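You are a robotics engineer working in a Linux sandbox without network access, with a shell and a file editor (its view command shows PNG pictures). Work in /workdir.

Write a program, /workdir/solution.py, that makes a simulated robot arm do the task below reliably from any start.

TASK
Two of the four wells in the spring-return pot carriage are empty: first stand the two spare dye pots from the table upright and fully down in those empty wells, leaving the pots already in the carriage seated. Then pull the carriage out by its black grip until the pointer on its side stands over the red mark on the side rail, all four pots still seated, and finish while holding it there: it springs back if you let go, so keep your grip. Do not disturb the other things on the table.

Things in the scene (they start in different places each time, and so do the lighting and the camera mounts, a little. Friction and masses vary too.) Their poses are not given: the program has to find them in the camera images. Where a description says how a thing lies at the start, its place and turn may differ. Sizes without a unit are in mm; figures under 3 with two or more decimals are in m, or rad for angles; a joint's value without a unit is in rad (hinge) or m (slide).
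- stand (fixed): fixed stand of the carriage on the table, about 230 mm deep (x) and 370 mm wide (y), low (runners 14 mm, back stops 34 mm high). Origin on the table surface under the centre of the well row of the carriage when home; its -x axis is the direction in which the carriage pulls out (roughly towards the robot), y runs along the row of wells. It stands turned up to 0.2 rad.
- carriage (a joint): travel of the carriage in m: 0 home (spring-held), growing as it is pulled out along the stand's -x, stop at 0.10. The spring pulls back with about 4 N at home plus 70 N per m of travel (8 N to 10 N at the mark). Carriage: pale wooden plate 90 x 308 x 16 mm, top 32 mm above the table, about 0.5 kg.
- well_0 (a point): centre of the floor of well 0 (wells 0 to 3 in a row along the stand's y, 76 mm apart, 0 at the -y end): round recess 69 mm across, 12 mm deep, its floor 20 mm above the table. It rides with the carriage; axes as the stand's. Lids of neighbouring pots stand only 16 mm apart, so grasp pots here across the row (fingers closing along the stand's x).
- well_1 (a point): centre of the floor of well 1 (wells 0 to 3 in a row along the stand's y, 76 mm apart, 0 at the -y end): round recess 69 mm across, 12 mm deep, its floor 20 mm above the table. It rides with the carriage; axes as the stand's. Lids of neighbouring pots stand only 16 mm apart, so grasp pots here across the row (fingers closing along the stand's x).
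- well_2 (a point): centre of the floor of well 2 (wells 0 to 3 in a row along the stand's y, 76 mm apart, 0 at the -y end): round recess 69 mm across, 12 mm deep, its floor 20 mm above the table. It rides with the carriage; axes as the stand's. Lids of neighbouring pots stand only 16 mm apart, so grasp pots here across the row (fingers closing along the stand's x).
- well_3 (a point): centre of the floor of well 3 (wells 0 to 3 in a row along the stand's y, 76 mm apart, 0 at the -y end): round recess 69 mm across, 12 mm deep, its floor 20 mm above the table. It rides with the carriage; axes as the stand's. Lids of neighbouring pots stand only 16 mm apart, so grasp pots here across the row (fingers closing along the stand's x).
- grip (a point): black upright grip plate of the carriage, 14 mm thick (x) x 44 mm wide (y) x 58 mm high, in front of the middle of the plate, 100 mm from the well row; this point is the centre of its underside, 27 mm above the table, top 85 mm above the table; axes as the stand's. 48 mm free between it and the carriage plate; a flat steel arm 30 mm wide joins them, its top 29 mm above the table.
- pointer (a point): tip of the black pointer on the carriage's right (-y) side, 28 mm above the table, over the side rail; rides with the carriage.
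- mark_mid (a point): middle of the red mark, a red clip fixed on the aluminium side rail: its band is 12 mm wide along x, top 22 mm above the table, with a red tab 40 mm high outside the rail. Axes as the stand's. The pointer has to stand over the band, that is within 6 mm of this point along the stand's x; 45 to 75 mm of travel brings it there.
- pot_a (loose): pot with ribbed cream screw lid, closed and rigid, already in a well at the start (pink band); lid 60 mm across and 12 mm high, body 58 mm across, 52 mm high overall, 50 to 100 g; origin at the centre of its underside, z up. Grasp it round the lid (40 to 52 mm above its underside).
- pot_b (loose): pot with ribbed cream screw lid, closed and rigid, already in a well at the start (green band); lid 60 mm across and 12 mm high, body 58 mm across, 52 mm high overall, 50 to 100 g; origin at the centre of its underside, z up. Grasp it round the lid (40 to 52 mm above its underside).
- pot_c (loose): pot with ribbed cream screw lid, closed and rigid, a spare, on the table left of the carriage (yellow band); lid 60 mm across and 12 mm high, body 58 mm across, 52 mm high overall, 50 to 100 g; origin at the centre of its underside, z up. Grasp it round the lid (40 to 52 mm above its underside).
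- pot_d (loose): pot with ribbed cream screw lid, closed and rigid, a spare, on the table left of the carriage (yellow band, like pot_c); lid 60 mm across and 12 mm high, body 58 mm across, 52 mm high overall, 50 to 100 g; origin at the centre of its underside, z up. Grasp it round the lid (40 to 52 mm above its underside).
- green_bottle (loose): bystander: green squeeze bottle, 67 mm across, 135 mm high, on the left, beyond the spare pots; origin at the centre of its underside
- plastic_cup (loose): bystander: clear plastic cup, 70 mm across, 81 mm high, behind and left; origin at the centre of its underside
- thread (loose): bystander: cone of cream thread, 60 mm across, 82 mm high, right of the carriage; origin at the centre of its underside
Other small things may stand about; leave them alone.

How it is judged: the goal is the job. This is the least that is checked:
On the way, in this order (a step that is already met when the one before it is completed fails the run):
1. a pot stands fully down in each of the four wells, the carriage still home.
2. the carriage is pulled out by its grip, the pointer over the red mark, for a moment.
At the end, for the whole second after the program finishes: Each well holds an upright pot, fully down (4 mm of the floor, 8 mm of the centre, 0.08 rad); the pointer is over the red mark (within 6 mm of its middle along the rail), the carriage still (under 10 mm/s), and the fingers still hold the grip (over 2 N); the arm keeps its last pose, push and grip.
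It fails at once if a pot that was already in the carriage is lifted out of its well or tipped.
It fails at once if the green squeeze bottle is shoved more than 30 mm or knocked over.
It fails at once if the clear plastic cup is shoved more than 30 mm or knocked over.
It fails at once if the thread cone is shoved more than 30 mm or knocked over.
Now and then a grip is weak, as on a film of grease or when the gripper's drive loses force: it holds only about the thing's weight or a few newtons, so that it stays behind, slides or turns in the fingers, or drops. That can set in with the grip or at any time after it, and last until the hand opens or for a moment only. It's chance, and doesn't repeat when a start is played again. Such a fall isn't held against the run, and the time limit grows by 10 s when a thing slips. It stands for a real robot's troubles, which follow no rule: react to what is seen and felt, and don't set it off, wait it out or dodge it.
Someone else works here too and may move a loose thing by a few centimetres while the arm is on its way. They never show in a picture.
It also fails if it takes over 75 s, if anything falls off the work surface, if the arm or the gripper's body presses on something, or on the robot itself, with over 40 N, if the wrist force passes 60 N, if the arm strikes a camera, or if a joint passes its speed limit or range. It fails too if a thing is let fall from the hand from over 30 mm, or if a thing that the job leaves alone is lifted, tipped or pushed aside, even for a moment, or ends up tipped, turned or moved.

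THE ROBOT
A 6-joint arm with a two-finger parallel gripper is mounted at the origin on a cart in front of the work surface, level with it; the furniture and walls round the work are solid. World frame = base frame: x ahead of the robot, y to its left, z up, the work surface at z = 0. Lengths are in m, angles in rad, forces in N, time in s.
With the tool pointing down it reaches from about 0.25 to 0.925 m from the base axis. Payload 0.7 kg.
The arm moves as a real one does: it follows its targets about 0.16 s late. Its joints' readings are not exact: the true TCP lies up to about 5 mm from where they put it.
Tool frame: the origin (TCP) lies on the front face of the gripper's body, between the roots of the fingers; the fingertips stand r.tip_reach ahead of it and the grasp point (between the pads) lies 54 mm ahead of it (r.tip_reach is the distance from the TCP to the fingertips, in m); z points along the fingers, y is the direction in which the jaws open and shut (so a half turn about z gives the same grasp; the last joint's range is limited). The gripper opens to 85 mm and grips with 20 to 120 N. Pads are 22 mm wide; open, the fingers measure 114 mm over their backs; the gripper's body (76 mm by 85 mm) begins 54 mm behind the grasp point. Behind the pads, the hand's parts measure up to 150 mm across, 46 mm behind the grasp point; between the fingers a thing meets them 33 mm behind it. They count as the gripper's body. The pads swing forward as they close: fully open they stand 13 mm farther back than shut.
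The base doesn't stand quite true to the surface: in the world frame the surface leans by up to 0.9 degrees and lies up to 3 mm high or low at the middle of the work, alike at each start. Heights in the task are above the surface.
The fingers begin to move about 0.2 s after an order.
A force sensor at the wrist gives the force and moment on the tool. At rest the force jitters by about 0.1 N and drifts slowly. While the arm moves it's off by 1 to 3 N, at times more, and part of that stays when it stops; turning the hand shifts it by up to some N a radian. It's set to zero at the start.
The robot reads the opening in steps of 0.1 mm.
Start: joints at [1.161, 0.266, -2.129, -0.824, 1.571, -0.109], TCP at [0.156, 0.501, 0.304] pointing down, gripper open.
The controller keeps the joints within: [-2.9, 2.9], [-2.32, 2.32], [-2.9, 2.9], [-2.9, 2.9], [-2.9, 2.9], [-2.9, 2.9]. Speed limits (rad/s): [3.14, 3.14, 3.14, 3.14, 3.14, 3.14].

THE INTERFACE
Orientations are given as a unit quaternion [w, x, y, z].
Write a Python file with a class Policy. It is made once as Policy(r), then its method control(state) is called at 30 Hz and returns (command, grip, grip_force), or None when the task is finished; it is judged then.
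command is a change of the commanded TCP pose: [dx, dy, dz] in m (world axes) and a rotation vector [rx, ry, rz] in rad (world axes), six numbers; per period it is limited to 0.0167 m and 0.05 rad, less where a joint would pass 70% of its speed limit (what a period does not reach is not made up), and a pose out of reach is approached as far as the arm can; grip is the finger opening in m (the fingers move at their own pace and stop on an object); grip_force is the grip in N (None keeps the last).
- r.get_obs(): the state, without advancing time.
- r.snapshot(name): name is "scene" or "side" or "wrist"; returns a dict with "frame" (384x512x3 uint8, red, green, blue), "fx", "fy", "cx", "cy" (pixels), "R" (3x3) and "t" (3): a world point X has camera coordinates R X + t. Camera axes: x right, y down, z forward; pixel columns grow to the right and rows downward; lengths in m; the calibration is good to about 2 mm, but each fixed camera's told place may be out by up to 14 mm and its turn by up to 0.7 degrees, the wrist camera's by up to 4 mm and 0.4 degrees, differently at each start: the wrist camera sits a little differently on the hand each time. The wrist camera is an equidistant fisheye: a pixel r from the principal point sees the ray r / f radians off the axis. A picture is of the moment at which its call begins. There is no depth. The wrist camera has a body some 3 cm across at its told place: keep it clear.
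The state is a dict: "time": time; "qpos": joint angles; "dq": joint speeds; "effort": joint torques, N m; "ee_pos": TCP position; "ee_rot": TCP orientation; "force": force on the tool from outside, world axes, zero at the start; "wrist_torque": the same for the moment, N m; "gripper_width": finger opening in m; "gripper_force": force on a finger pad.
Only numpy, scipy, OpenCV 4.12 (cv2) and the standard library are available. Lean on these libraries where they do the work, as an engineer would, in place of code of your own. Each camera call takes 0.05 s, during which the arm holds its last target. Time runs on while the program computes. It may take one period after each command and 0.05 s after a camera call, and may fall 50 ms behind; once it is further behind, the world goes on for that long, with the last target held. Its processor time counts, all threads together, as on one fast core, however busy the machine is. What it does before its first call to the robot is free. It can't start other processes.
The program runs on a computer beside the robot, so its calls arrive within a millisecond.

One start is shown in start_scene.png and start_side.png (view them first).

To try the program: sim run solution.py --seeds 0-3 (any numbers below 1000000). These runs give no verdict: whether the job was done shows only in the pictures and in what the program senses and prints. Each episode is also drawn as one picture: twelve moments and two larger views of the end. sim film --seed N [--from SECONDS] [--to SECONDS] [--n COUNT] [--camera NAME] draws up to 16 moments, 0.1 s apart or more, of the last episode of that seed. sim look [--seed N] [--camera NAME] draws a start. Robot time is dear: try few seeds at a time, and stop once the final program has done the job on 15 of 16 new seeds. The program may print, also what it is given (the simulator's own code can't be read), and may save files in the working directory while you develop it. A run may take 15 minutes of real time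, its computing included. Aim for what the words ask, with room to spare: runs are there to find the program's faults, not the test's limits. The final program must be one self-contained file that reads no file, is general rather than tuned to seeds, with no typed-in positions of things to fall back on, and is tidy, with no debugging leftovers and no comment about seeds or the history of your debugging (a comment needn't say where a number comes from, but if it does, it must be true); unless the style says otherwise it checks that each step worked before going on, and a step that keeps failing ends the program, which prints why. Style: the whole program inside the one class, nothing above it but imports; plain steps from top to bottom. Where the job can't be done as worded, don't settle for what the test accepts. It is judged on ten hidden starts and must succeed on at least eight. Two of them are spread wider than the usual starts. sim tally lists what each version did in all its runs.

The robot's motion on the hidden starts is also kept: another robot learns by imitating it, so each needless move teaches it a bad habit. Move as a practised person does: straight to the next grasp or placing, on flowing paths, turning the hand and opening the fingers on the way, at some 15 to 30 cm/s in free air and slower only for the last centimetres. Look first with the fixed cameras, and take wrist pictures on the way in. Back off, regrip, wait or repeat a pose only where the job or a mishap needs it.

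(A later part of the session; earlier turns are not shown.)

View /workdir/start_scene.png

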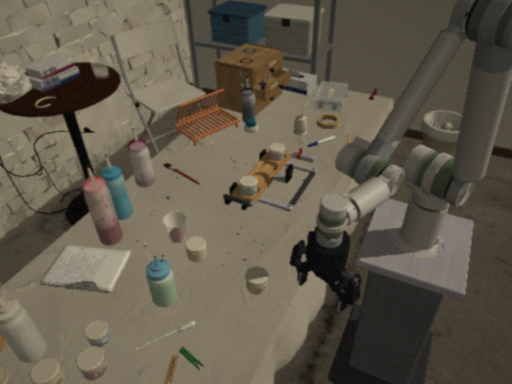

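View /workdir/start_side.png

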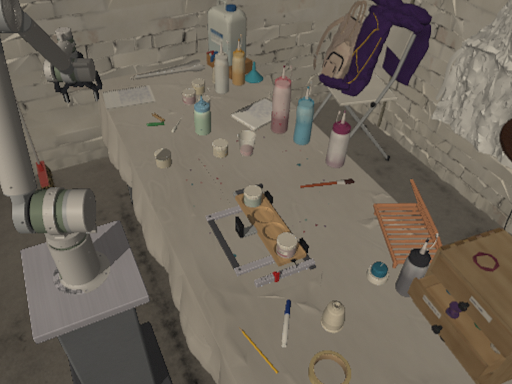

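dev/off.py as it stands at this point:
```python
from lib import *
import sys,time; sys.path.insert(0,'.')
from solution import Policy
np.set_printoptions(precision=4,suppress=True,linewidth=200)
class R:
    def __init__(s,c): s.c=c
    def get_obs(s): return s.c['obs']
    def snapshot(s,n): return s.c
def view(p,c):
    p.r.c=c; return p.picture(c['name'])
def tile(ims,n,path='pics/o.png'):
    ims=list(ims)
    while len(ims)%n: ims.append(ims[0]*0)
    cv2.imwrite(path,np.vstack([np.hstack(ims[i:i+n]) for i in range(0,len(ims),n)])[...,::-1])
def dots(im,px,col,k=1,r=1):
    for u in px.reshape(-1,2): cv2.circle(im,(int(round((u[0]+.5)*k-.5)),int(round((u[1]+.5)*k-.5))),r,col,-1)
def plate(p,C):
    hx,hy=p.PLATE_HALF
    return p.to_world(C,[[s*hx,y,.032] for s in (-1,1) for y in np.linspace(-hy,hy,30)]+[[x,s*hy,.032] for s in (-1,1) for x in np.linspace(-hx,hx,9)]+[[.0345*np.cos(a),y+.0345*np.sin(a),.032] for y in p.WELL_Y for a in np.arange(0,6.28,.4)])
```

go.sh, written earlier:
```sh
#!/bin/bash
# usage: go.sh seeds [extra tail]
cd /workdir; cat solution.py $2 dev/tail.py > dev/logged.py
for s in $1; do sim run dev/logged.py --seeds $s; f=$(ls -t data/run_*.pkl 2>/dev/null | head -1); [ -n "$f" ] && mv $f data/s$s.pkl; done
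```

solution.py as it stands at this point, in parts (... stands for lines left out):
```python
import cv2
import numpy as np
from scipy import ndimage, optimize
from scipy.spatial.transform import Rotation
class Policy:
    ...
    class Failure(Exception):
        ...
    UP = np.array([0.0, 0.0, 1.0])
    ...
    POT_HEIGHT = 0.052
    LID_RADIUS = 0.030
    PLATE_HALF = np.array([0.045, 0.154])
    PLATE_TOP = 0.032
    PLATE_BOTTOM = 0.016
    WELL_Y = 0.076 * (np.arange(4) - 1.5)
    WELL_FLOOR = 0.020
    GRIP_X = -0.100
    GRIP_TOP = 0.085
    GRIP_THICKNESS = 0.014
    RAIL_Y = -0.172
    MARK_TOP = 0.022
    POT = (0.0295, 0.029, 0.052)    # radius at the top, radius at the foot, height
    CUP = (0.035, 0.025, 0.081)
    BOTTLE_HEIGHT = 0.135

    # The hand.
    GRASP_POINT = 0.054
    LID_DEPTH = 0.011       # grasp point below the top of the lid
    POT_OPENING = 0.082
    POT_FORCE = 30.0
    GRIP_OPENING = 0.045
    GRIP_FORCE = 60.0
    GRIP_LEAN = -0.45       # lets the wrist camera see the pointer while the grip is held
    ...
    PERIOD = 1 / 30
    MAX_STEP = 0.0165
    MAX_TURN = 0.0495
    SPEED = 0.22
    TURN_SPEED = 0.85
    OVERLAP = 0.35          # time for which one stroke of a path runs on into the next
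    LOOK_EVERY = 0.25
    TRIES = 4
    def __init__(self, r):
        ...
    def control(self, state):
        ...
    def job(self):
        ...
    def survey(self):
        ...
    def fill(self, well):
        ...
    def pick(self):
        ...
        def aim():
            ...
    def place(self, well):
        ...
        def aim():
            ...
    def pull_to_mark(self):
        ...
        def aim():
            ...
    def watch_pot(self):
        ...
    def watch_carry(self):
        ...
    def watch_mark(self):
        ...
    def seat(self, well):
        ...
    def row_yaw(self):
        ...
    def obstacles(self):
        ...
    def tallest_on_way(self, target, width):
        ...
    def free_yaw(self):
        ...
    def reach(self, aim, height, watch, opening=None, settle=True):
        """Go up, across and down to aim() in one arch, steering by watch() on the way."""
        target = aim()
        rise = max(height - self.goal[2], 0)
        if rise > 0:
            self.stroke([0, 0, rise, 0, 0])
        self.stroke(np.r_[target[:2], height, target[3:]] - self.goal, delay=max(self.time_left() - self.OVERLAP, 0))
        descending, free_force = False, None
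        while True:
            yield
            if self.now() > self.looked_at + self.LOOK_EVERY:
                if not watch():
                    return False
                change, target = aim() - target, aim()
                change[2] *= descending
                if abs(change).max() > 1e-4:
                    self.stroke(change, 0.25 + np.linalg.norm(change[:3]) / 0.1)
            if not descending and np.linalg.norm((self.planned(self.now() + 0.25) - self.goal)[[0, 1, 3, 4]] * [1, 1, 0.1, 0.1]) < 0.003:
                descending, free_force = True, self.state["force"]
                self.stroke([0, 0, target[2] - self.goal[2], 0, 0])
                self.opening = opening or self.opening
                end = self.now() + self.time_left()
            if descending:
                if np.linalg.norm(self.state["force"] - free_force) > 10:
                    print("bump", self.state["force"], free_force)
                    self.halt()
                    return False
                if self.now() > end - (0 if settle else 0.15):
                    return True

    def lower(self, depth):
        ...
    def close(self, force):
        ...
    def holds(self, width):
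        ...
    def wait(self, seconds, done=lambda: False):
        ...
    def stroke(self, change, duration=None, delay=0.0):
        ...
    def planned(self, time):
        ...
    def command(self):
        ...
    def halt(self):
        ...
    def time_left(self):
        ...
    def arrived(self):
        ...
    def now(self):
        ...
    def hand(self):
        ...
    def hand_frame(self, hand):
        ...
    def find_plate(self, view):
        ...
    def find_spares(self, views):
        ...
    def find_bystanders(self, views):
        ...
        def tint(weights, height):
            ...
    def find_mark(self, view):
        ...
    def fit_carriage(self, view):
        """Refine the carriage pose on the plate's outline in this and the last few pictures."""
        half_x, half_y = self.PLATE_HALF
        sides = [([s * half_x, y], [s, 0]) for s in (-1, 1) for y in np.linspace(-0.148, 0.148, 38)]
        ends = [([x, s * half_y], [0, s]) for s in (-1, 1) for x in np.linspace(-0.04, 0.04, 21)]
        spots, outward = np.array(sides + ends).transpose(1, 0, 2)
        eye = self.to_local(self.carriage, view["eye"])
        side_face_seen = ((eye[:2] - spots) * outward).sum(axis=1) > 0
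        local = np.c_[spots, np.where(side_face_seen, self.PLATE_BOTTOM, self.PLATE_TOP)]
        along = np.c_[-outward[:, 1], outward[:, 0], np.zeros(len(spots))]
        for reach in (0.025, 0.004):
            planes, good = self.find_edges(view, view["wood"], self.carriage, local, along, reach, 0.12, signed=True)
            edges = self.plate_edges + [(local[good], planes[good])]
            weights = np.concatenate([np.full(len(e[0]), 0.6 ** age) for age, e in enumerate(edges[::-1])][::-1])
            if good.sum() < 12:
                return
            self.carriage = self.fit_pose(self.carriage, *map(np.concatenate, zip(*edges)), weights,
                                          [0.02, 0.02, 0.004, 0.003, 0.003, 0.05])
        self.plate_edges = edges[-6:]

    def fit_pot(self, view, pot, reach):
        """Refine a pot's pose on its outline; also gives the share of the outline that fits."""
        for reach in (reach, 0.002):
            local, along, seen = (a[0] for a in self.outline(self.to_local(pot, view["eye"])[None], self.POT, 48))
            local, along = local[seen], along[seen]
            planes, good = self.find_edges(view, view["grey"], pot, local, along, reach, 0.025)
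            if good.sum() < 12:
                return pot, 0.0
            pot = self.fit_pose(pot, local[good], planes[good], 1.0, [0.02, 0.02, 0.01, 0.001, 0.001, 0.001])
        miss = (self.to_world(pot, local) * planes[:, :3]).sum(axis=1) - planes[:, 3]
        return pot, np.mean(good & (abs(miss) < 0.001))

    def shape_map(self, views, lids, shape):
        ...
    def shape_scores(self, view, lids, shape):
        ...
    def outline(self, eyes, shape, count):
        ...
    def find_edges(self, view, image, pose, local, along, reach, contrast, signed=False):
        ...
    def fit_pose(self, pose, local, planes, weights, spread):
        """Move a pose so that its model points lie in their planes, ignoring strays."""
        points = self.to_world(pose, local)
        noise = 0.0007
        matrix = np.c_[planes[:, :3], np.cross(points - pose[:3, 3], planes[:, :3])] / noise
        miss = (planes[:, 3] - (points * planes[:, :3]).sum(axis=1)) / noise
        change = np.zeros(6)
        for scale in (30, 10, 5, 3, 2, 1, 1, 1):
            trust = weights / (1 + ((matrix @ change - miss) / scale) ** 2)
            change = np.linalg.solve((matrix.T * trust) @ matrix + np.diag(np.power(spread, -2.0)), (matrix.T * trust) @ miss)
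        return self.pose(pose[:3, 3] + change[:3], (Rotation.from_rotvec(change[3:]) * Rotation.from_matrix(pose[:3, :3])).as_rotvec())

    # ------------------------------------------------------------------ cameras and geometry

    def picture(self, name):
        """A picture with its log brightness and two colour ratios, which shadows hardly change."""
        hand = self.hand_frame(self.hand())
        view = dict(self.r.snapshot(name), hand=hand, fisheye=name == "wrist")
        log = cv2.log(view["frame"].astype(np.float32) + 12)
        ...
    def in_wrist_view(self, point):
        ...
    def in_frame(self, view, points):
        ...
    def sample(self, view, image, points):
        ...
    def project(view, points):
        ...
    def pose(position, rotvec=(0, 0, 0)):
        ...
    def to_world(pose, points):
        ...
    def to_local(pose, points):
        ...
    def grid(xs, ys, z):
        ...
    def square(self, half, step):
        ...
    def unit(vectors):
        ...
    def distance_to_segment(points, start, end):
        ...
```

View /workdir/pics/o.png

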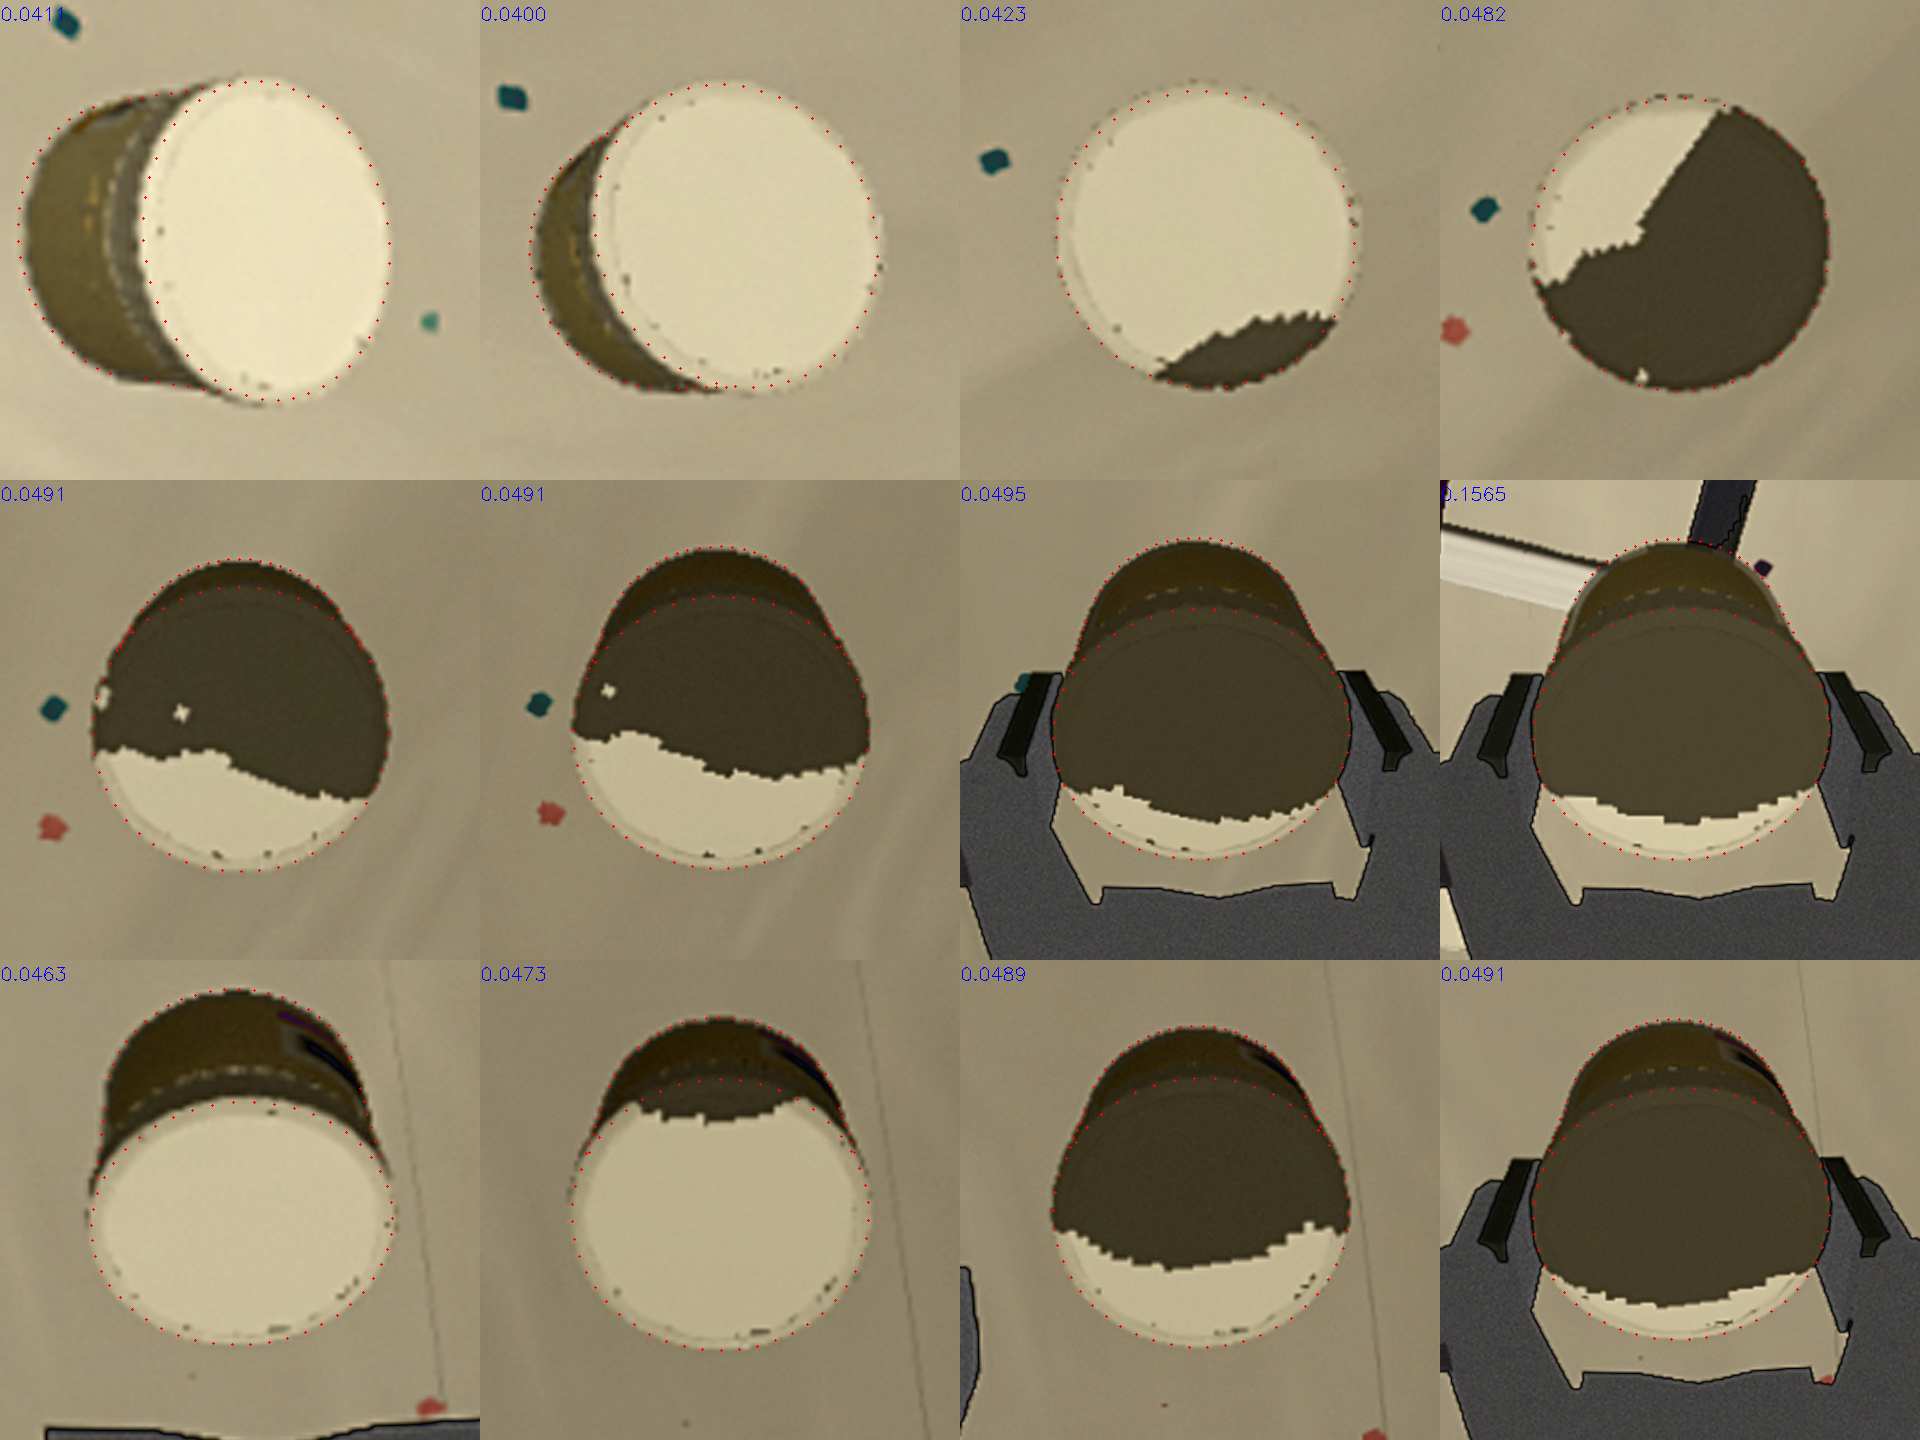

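```bash
cd /workdir; python3 - <<'E'
s=open('solution.py').read()
s=s.replace('POT = (0.0295, 0.029, 0.052) ','POT = (0.0292, 0.0284, 0.052)')
a=s.index('        for reach in (0.025, 0.004):'); b=s.index('    def fit_pot')
s=s[:a]+'''        carriage = self.carriage
        for reach in (0.006 if self.plate_edges else 0.03, 0.004):
            planes, good = self.find_edges(view, view["wood"], carriage, local, along, reach, 0.12, signed=True)
            edges = self.plate_edges[-5:] + [(local[good], planes[good])]
            weights = np.concatenate([np.full(len(e[0]), 0.5 ** (len(edges) - n - 1)) for n, e in enumerate(edges)])
            carriage = self.fit_pose(carriage, *map(np.concatenate, zip(*edges)), weights,
                                     [0.02, 0.02, 0.003, 0.002, 0.002, 0.02])
        good &= abs(self.misses(carriage, local, planes)) < 0.0015
        if good.sum() >= 25:
            self.carriage, self.plate_edges = carriage, edges

'''+s[b:]
s=s.replace('''        miss = (self.to_world(pot, local) * planes[:, :3]).sum(axis=1) - planes[:, 3]
        return pot, np.mean(good & (abs(miss) < 0.001))''','''        return pot, np.mean(good & (abs(self.misses(pot, local, planes)) < 0.001))''')
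s=s.replace('''        miss = (planes[:, 3] - (points * planes[:, :3]).sum(axis=1)) / noise
''','''        miss = self.misses(pose, local, planes) / noise
''')
s=s.replace('''    # ------------------------------------------------------------------ cameras''','''    def misses(self, pose, local, planes):
        return planes[:, 3] - (self.to_world(pose, local) * planes[:, :3]).sum(axis=1)

    # ------------------------------------------------------------------ cameras''')
s=s.replace("                change[2] *= descending\n","")
open('solution.py','w').write(s)
E
time dev/go.sh "0 10"
```

```text
seed 0: ran (19.54 s, 0.41 s of it while the program computed)
  peaks (forces smoothed over 0.04 s; joint_speed as a share of its limit): {'wrist_N': 24.88, 'joint_speed': 0.31}
  printed:
    pot 2.09 [0.3748 0.1885 0.0445] 0.86
    pot 2.41 [0.3741 0.1906 0.0436] 0.94
    pot 2.73 [0.3728 0.1936 0.0446] 0.9
    pot 3.04 [0.3737 0.194  0.0508] 1.0
    pot 3.36 [0.3745 0.1942 0.0517] 0.95
    pot 3.67 [0.3747 0.1945 0.0513] 0.96
    carry 4.36 [ 0.2  1.1 -8.4] 0.9 [ 0.54 -0.09  0.  ] -1.791
    carry 4.67 [ 0.2  1.3 -8.5] 0.9 [ 0.54 -0.09  0.  ] -1.791
    carry 4.99 [ 0.2  1.3 -8.4] 0.92 [ 0.54 -0.09  0.  ] -1.791
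    carry 5.31 [ 0.2  1.2 -8.4] 0.89 [ 0.5528 -0.091  -0.0013] -1.758
    carry 5.62 [ 0.2  1.2 -8.4] 0.93 [ 5.519e-01 -9.040e-02 -5.000e-04] -1.761
    carry 5.94 [ 0.4  1.2 -8.6] 0.88 [ 0.5523 -0.0897 -0.0013] -1.763
    carry 6.26 [ 0.6  1.2 -8.8] 0.92 [ 0.5529 -0.089  -0.0022] -1.764
    carry 6.58 [ 0.5  1.1 -9.3] 0.89 [ 0.5532 -0.0878 -0.0018] -1.765
    carry 6.89 [ 0.8  1.  -9.6] 0.87 [ 0.5533 -0.087  -0.0014] -1.763
    touch True 0.00238114578360564
    seated [ 0.98349349 -0.34763428  1.64894528] 0.891566265060241
    pot 10.06 [0.5297 0.1923 0.0489] 0.99
    pot 10.38 [0.5298 0.1912 0.0502] 0.96
    pot 10.69 [0.53   0.191  0.0507] 0.96
    carry 11.31 [ 0.4  1.2 -9.4] 0.89 [ 0.5533 -0.087  -0.0014] -1.763
    carry 11.62 [ 0.4  1.4 -9.4] 0.92 [ 0.5533 -0.087  -0.0014] -1.763
    carry 11.94 [ 0.5  1.3 -9.5] 0.88 [ 5.529e-01 -9.030e-02 -1.000e-04] -1.767
    carry 12.26 [ 0.4  1.3 -9.3] 0.88 [ 5.529e-01 -9.030e-02 -4.000e-04] -1.766
    carry 12.57 [ 0.6  1.1 -9.6] 0.89 [ 0.553  -0.0901 -0.0009] -1.765
    touch True 0.0002151771191109611
    seated [0.80422339 0.11256034 0.49640281] 0.8192771084337349
    mark 14.24 None [ 0.5531 -0.0898 -0.0011] -1.765
    mark 14.56 None [ 0.5532 -0.0895 -0.0012] -1.764
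    mark 14.88 None [ 0.5529 -0.0907 -0.0014] -1.763
    mark 15.19 [ 0.44702955 -0.24350966  0.01997894] [ 0.5534 -0.0889 -0.002 ] -1.762
    mark 15.51 [ 0.44769739 -0.24363208  0.01983341] [ 0.5535 -0.0889 -0.0023] -1.761
    to mark -0.07449999999999991 0.013299 [-8.95763499  5.85899963 19.68142956]
    mark 17.39 None [ 0.4787 -0.0345  0.049 ] -1.765
    to mark 0.00982368608342216 0.013299 [10.34195266  1.79121798  4.54924803]
    mark 18.14 None [ 0.4862 -0.0411  0.0426] -1.763
    to mark 0.0009205981195474542 0.013299 [ 7.62094178 -4.76561074 22.49837209]
seed 0 drawn, picture: /workdir/pics/film_4_0.png
1 run
seed 10: ran (13.54 s, 0.44 s of it while the program computed)
  peaks (forces smoothed over 0.04 s; joint_speed as a share of its limit): {'wrist_N': 11.63, 'joint_speed': 0.33}
  printed:
    pot 1.96 [0.3887 0.242  0.0422] 0.81
    pot 2.27 [0.3888 0.2451 0.0443] 0.88
    pot 2.59 [0.3898 0.2471 0.0464] 0.95
    pot 2.91 [0.3909 0.2466 0.0418] 0.96
    pot 3.23 [0.3921 0.2471 0.0475] 0.96
    pot 3.54 [0.3928 0.2472 0.0473] 0.99
    pot 3.86 [0.3932 0.2472 0.0473] 0.96
    carry 4.34 [ 0.3 -2.6 -9.6] 0.96 [ 0.614 -0.068  0.   ] -1.711
    carry 4.66 [ 0.3 -2.5 -9.5] 0.95 [ 0.614 -0.068  0.   ] -1.711
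    carry 4.97 [ 0.3 -2.6 -9.4] 0.95 [ 0.614 -0.068  0.   ] -1.711
    carry 5.29 [ 0.4 -2.6 -9.5] 0.96 [ 0.614 -0.068  0.   ] -1.711
    carry 5.61 [ 0.4 -2.7 -9.5] 0.98 [ 0.6185 -0.0826 -0.0063] -1.707
    carry 5.92 [ 0.4 -2.7 -9.4] 0.96 [ 0.618  -0.082  -0.0059] -1.71
    carry 6.24 [ 0.4 -2.6 -9.3] 0.94 [ 0.6182 -0.0821 -0.0056] -1.71
    carry 6.56 [ 0.6 -2.5 -9.5] 0.87 [ 0.6181 -0.0814 -0.0044] -1.711
    carry 6.88 [ 0.8 -2.5 -9.9] 0.81 [ 0.6182 -0.0812 -0.0044] -1.711
    touch True 0.001595316314382908
    seated [ 1.13171868 -0.04073404  1.72484541] 0.8795180722891566
    pot 10.34 [0.5731 0.3154 0.0448] 0.93
    pot 10.66 [0.5732 0.3147 0.0469] 0.98
    pot 10.97 [0.5735 0.3149 0.0468] 0.98
    carry 11.56 [ 1.6 -2.5 -8.9] 0.99 [ 0.6182 -0.0812 -0.0044] -1.711
    carry 11.88 [ 1.7 -2.5  2.6] 0.95 [ 0.6182 -0.0812 -0.0044] -1.711
    Stopped: mishap
seed 10 drawn, picture: /workdir/pics/film_5_10.png
1 run

real	0m59.089s
user	0m0.077s
sys	0m0.012s
```

```bash
cd /workdir; cat > dev/show.py <<'E'
from off import *
# usage: show.py seed t0 t1 [log]
log,pics=pickle.load(open(f'data/s{sys.argv[1]}.pkl','rb')); t0,t1=map(float,sys.argv[2:4])
p=Policy(R(pics[0])); ims=[]
for i,c in enumerate(pics):
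    if t0<=c['obs']['time']<=t1:
        v=view(p,c); e=pics[min(i+1,len(pics)-1)]['est']; im=c['frame'].copy()
        if e['carriage'] is not None and c['name']=='wrist': dots(im,p.project(v,plate(p,e['carriage'])),(0,255,255))
        cv2.putText(im,'%.2f'%c['obs']['time'],(0,20),0,.6,(0,0,255),2); ims.append(im)
tile(ims,4)
if len(sys.argv)>4:
  for st,sp,o,g in log:
    if t0<st['time']<t1: print('%.2f'%st['time'],sp,((st['ee_pos']-sp)*1000).round(1),st['force'].round(1),o,round(st['gripper_width'],4),round(st['gripper_force'],1))
E
python3 dev/show.py 0 14.8 20 l | awk 'NR%2==0'; cp pics/o.png pics/o1.png; python3 dev/show.py 10 11.2 14 l
```

View /workdir/pics/o1.png

View /workdir/pics/o.png

```text
14.91 [ 0.4734 -0.0398  0.1724] [30.6 18.7  4.8] [-2.3 -5.1 -0.3] 0.045 0.0819 0.0
14.97 [ 0.4667 -0.0443  0.166 ] [28.  17.2 10.7] [-0.7 -3.5  1. ] 0.045 0.0819 0.0
15.04 [ 0.4622 -0.0474  0.157 ] [22.5 13.9 18.9] [-1.9 -4.3  0.9] 0.045 0.0819 0.0
15.11 [ 0.4603 -0.0486  0.1466] [16.2  9.7 27.3] [-1.2 -3.6  2.1] 0.045 0.0785 0.0
15.22 [ 0.4603 -0.0484  0.1287] [ 6.7  3.3 33.1] [-0.8 -3.8  0.6] 0.045 0.0625 0.0
15.29 [ 0.4604 -0.0478  0.1209] [ 4.3  1.1 32.9] [-1.  -3.7  1.3] 0.045 0.0526 0.0
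15.36 [ 0.4606 -0.0472  0.1163] [ 3.4 -0.2 27.4] [-0.3 -4.6  0.5] 0.045 0.0452 0.0
15.43 [ 0.4606 -0.047   0.1154] [ 2.6 -0.6 18.2] [ 0.1 -3.9  0.7] 0.045 0.045 0.0
15.54 [ 0.4606 -0.047   0.1153] [ 1.8 -0.8  7.1] [-0.7 -4.3  0.4] 0.0 0.045 0.0
15.61 [ 0.4607 -0.047   0.1153] [ 1.4 -0.8  4.6] [-0.3 -4.2  0.7] 0.0 0.045 0.0
15.68 [ 0.4607 -0.047   0.1152] [ 1.1 -0.8  3.4] [-0.  -4.1  0.9] 0.0 0.045 0.0
15.74 [ 0.4607 -0.047   0.1151] [ 0.9 -0.8  2.7] [-0.1 -4.1  1. ] 0.0 0.0415 0.0
15.81 [ 0.4607 -0.047   0.1151] [ 0.7 -0.8  2.2] [-0.5 -4.2  0.9] 0.0 0.0317 0.0
15.88 [ 0.4607 -0.047   0.1151] [ 0.5 -0.8  1.7] [-0.5 -4.   1. ] 0.0 0.0217 0.0
15.94 [ 0.4605 -0.0469  0.1151] [ 0.1 -0.7  1.5] [-9.   5.9 19.7] 0.0 0.0133 60.3
16.01 [ 0.4593 -0.0467  0.1151] [ 1.3 -0.9  1.5] [-4.4  3.1 11.7] 0.0 0.0133 59.6
16.07 [ 0.4569 -0.0462  0.1151] [ 3.6 -1.3  1.5] [-2.   2.6 11.3] 0.0 0.0133 59.4
16.14 [ 0.4534 -0.0456  0.1151] [ 7.  -2.   1.6] [ 5.4 -0.4  1. ] 0.0 0.0133 58.5
16.21 [ 0.449  -0.0447  0.1151] [10.4 -2.7  1.6] [6.2 1.6 1.9] 0.0 0.0133 58.7
16.27 [ 0.4437 -0.0437  0.1151] [13.3 -3.2  1.6] [6.7 1.6 2.1] 0.0 0.0133 58.7
16.34 [ 0.4377 -0.0425  0.1151] [15.7 -3.7  1.7] [7.2 1.3 2. ] 0.0 0.0133 58.6
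16.41 [ 0.4313 -0.0413  0.1151] [17.7 -4.1  1.7] [6.9 1.2 2.2] 0.0 0.0133 58.6
16.48 [ 0.4247 -0.04    0.1151] [19.2 -4.3  1.7] [7.7 1.7 1.9] 0.0 0.0133 58.6
16.54 [ 0.418  -0.0387  0.1151] [20.1 -4.5  1.7] [7.9 1.7 1.8] 0.0 0.0133 58.7
16.61 [ 0.4116 -0.0375  0.115 ] [20.4 -4.5  1.7] [8.8 1.6 1.9] 0.0 0.0133 58.7
16.68 [ 0.4055 -0.0363  0.115 ] [20.1 -4.5  1.8] [8.8 1.8 2.8] 0.0 0.0133 58.8
16.74 [ 0.4001 -0.0353  0.115 ] [19.2 -4.3  1.8] [9.4 1.6 2.8] 0.0 0.0133 58.9
16.81 [ 0.3955 -0.0344  0.115 ] [17.7 -3.9  1.8] [9.8 1.7 3.4] 0.0 0.0133 59.1
16.88 [ 0.3918 -0.0337  0.115 ] [15.7 -3.5  1.8] [10.2  1.4  3.7] 0.0 0.0133 59.2
16.94 [ 0.3892 -0.0332  0.115 ] [13.2 -3.   1.9] [10.   1.2  3.6] 0.0 0.0133 59.4
17.01 [ 0.3878 -0.0329  0.115 ] [10.3 -2.5  1.9] [10.4  1.3  4.6] 0.0 0.0133 59.5
17.07 [ 0.3875 -0.0329  0.115 ] [ 7.2 -1.9  1.9] [10.4  1.7  5.2] 0.0 0.0133 59.6
17.14 [ 0.3875 -0.0329  0.115 ] [ 4.9 -1.4  1.9] [10.3  2.4  5.6] 0.0 0.0133 59.7
17.21 [ 0.3875 -0.0329  0.115 ] [ 3.6 -1.2  1.9] [10.3  1.9  5. ] 0.0 0.0133 59.7
17.27 [ 0.3875 -0.0329  0.115 ] [ 3.  -1.1  1.9] [10.3  1.9  4.8] 0.0 0.0133 59.6
17.34 [ 0.3876 -0.0329  0.115 ] [ 2.7 -1.   1.9] [10.3  1.8  4.5] 0.0 0.0133 59.6
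17.46 [ 0.3885 -0.033   0.115 ] [ 1.7 -0.8  1.9] [10.2  1.9  4.4] 0.0 0.0133 59.6
17.52 [ 0.39   -0.0333  0.115 ] [ 0.2 -0.5  1.9] [10.1  1.9  4.6] 0.0 0.0133 59.6
17.59 [ 0.3919 -0.0337  0.115 ] [-1.7 -0.1  1.9] [10.3  1.9  4.4] 0.0 0.0133 59.6
17.66 [ 0.3939 -0.0341  0.115 ] [-3.8  0.3  1.8] [10.3  3.8 10.5] 0.0 0.0133 60.5
17.73 [ 0.3956 -0.0345  0.115 ] [-4.7  0.5  1.8] [ 8.5  3.2 20.8] 0.0 0.0133 61.8
17.79 [ 0.3968 -0.0347  0.115 ] [-3.9  0.4  1.7] [ 8.9  1.7 23.9] 0.0 0.0133 62.8
17.86 [ 0.3972 -0.0348  0.115 ] [-2.6  0.2  1.7] [ 8.7 -0.3 23.1] 0.0 0.0133 62.8
17.93 [ 0.3972 -0.0348  0.115 ] [-1.3  0.   1.7] [ 8.2 -2.5 22.5] 0.0 0.0133 62.7
17.99 [ 0.3972 -0.0348  0.115 ] [-0.4 -0.1  1.7] [ 7.9 -3.9 22.2] 0.0 0.0133 62.7
18.06 [ 0.3972 -0.0348  0.115 ] [-0.  -0.2  1.7] [ 7.9 -4.6 22.1] 0.0 0.0133 62.6
11.21 [0.5735 0.3149 0.0898] [-0.1  1.6  2.4] [ 1.2  0.  -0.6] 0.0 0.0819 0.0
11.24 [0.5735 0.3149 0.0898] [-0.1  1.6  1.9] [ 1.3 -0.2 -0.3] 0.0 0.0819 0.0
11.28 [0.5735 0.3149 0.0898] [0.  1.6 1.6] [ 1.  -0.3  0.1] 0.0 0.0819 0.0
11.31 [0.5735 0.3149 0.0898] [0.1 1.6 1.6] [ 1.2 -0.3 -0.2] 0.0 0.0785 0.0
11.34 [0.5735 0.3149 0.0898] [0.1 1.6 1.6] [ 1.1 -0.2  0.1] 0.0 0.0741 0.0
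11.38 [0.5735 0.3149 0.0898] [0.2 1.7 1.6] [ 1.2 -0.2 -0.2] 0.0 0.0695 0.0
11.41 [0.5735 0.3149 0.0898] [0.2 1.7 1.6] [ 0.1 -1.1  1.9] 0.0 0.0649 0.9
11.44 [0.5735 0.3149 0.0898] [0.2 1.7 1.7] [ 0.9 -0.3  0.8] 0.0 0.0601 2.8
11.47 [0.5735 0.3149 0.0903] [0.5 1.8 1.4] [0.7 0.2 5.4] 0.0 0.0592 32.6
11.51 [0.5734 0.3149 0.0957] [ 0.6  1.8 -3.9] [ 0.9 -0.1  2.3] 0.0 0.0592 32.2
11.59 [0.5731 0.3149 0.0994] [ 0.8  1.8 -7.6] [1.1 0.1 2.2] 0.0 0.0592 32.2
11.62 [0.5727 0.3149 0.1039] [  1.2   1.8 -12.1] [2.3 0.3 3.4] 0.0 0.0592 32.2
11.66 [0.5721 0.3149 0.109 ] [  1.6   1.7 -17.3] [2.5 0.3 2.8] 0.0 0.0592 32.3
11.69 [0.5716 0.3149 0.1148] [  1.6   1.4 -23. ] [ 1.6 -0.  -0.9] 0.0 0.0592 32.2
11.72 [0.5712 0.3149 0.121 ] [  0.9   1.  -28.6] [ 0.8 -0.4 -1.9] 0.0 0.0599 10.3
11.76 [0.5708 0.3149 0.1275] [  0.4   0.5 -33. ] [ 0.6 -0.3 -2.2] 0.0 0.0601 6.4
11.79 [0.5706 0.315  0.1342] [  0.1   0.3 -36. ] [ 1.   0.2 -1.8] 0.0 0.0601 5.3
11.82 [0.5708 0.3141 0.1506] [ -0.2   1.1 -47.5] [ 0.6  0.3 -1.6] 0.0 0.0601 4.8
11.91 [0.5709 0.3129 0.1579] [ -0.1   2.5 -39.6] [ 0.8 -0.3  0.6] 0.0 0.0582 0.0
11.94 [0.5712 0.3111 0.1648] [ -0.2   4.2 -40.9] [ 1.8 -0.7 -0.3] 0.0 0.0532 0.0
11.97 [0.5715 0.3089 0.1714] [ -0.9   6.3 -41.9] [ 1.6 -0.3 -0.9] 0.0 0.0482 0.0
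12.01 [0.5719 0.3062 0.1776] [ -1.6   8.6 -41.8] [ 1.6  0.1 -1.4] 0.0 0.043 0.0
12.04 [0.5723 0.303  0.183 ] [ -2.2  11.1 -40.2] [ 1.7  0.3 -0.6] 0.0 0.0379 0.0
12.07 [0.5728 0.2993 0.1876] [ -2.7  13.8 -37.5] [ 1.4  1.2 -0.7] 0.0 0.0326 0.0
12.11 [0.5734 0.2951 0.1911] [ -3.1  16.5 -33.7] [1.2 0.4 0.1] 0.0 0.0273 0.0
12.14 [0.5734 0.2951 0.1911] [ -2.7  14.6 -26.8] [ 2.  -0.4  0.2] 0.0 0.022 0.0
```

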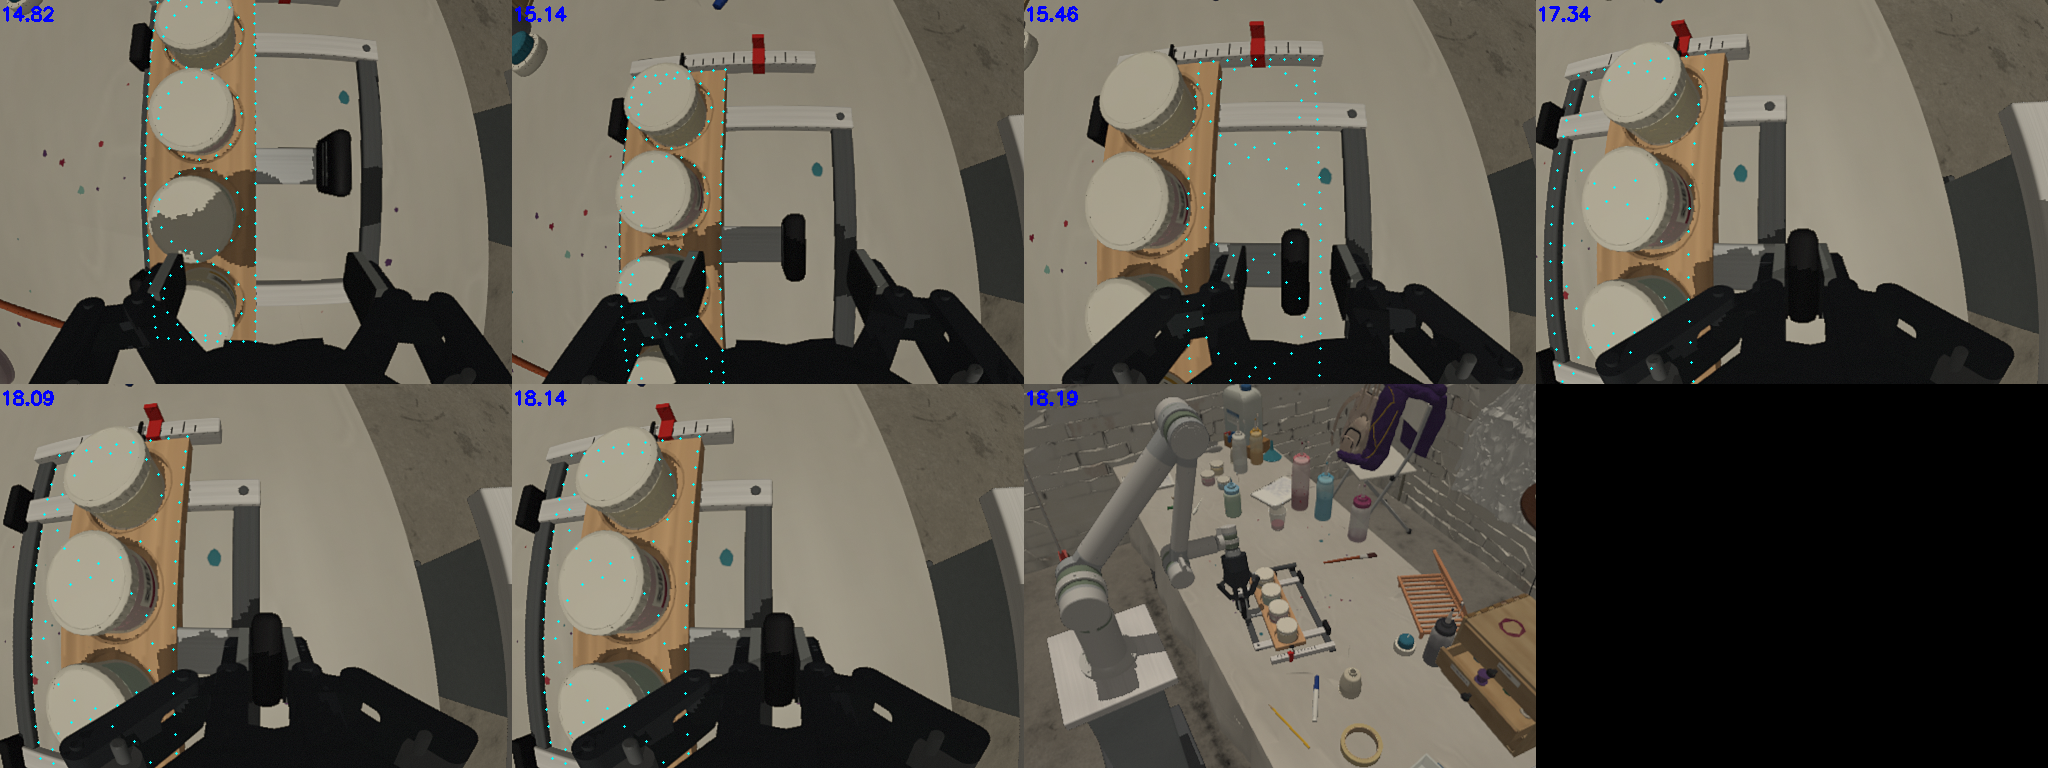

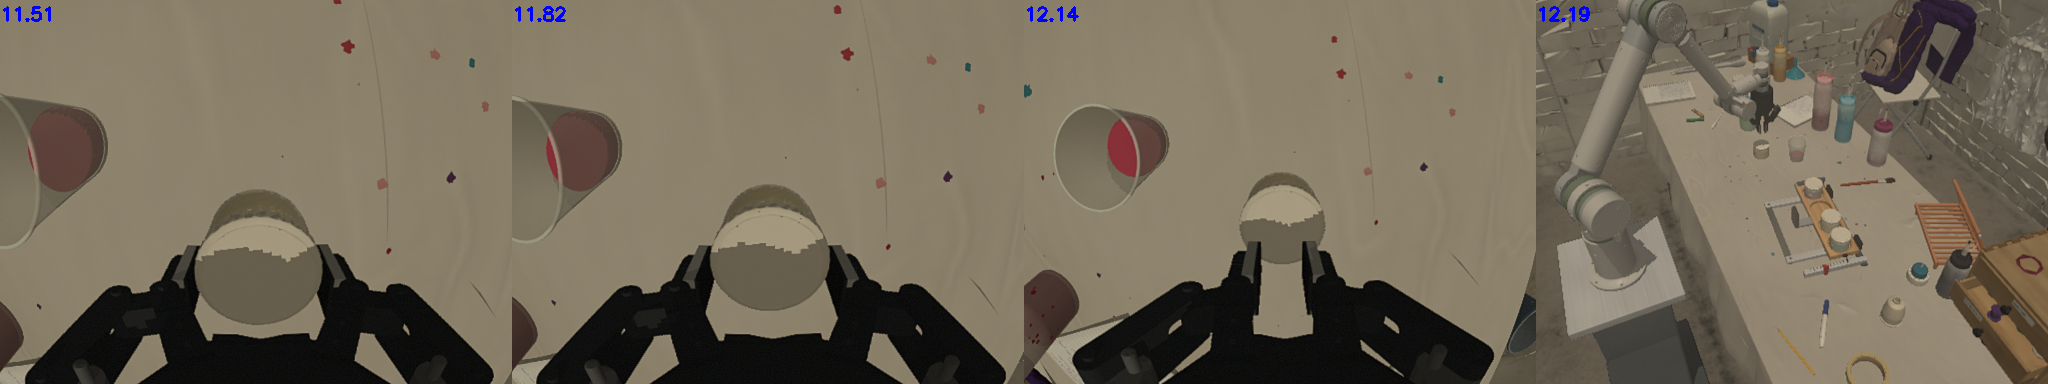

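```bash
cd /workdir; cat > dev/t5.py <<'E'
from off import *
log,pics=pickle.load(open('data/s0.pkl','rb'))
p=Policy(R(pics[0])); ims=[]
C=[c for c in pics if abs(c['obs']['time']-15.46)<.02][0]['est']['carriage']
sel=[c for c in pics if c['name']=='wrist' and (6.4<c['obs']['time']<8.3 or 15<c['obs']['time']<18.1)]
for Y in (-.178,-.182,-.186):
  for c in sel:
    v=view(p,c); xs=np.arange(-.04,-.11,-.00025); zs=np.arange(.055,.0,-.00025)
    P=np.stack(np.broadcast_arrays(xs[None],Y,zs[:,None]),-1)
    im=p.sample(v,c['frame'],p.to_world(C,P)); 
    for z in (.04,.022): r=int((.055-z)/.00025); im[r]=(0,255,255)
    im[:,int((-.04+.0745)/.00025)]=(0,255,0); ims.append(im)
for c in sel:
    v=view(p,c); ys=np.arange(-.2,-.145,.00025)[:len(zs)]
    P=np.stack(np.broadcast_arrays(xs[None],ys[:,None],.04),-1)
    im=p.sample(v,c['frame'],p.to_world(C,P)); im[int(.02/.00025)]=(0,255,255); im[:,int((-.04+.0745)/.00025)]=(0,255,0); ims.append(im)
print([x.shape for x in ims[-8:]],[round(c['obs']['time'],2) for c in sel])
tile([x[:220] for x in ims],len(sel))
E
python3 dev/t5.py
```

View /workdir/pics/o.png

```text
[(220, 280, 3), (220, 280, 3), (220, 280, 3), (220, 280, 3), (220, 280, 3), (220, 280, 3), (220, 280, 3), (220, 280, 3)] [6.53, 6.84, 8.06, 15.14, 15.46, 17.34, 18.09]
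```

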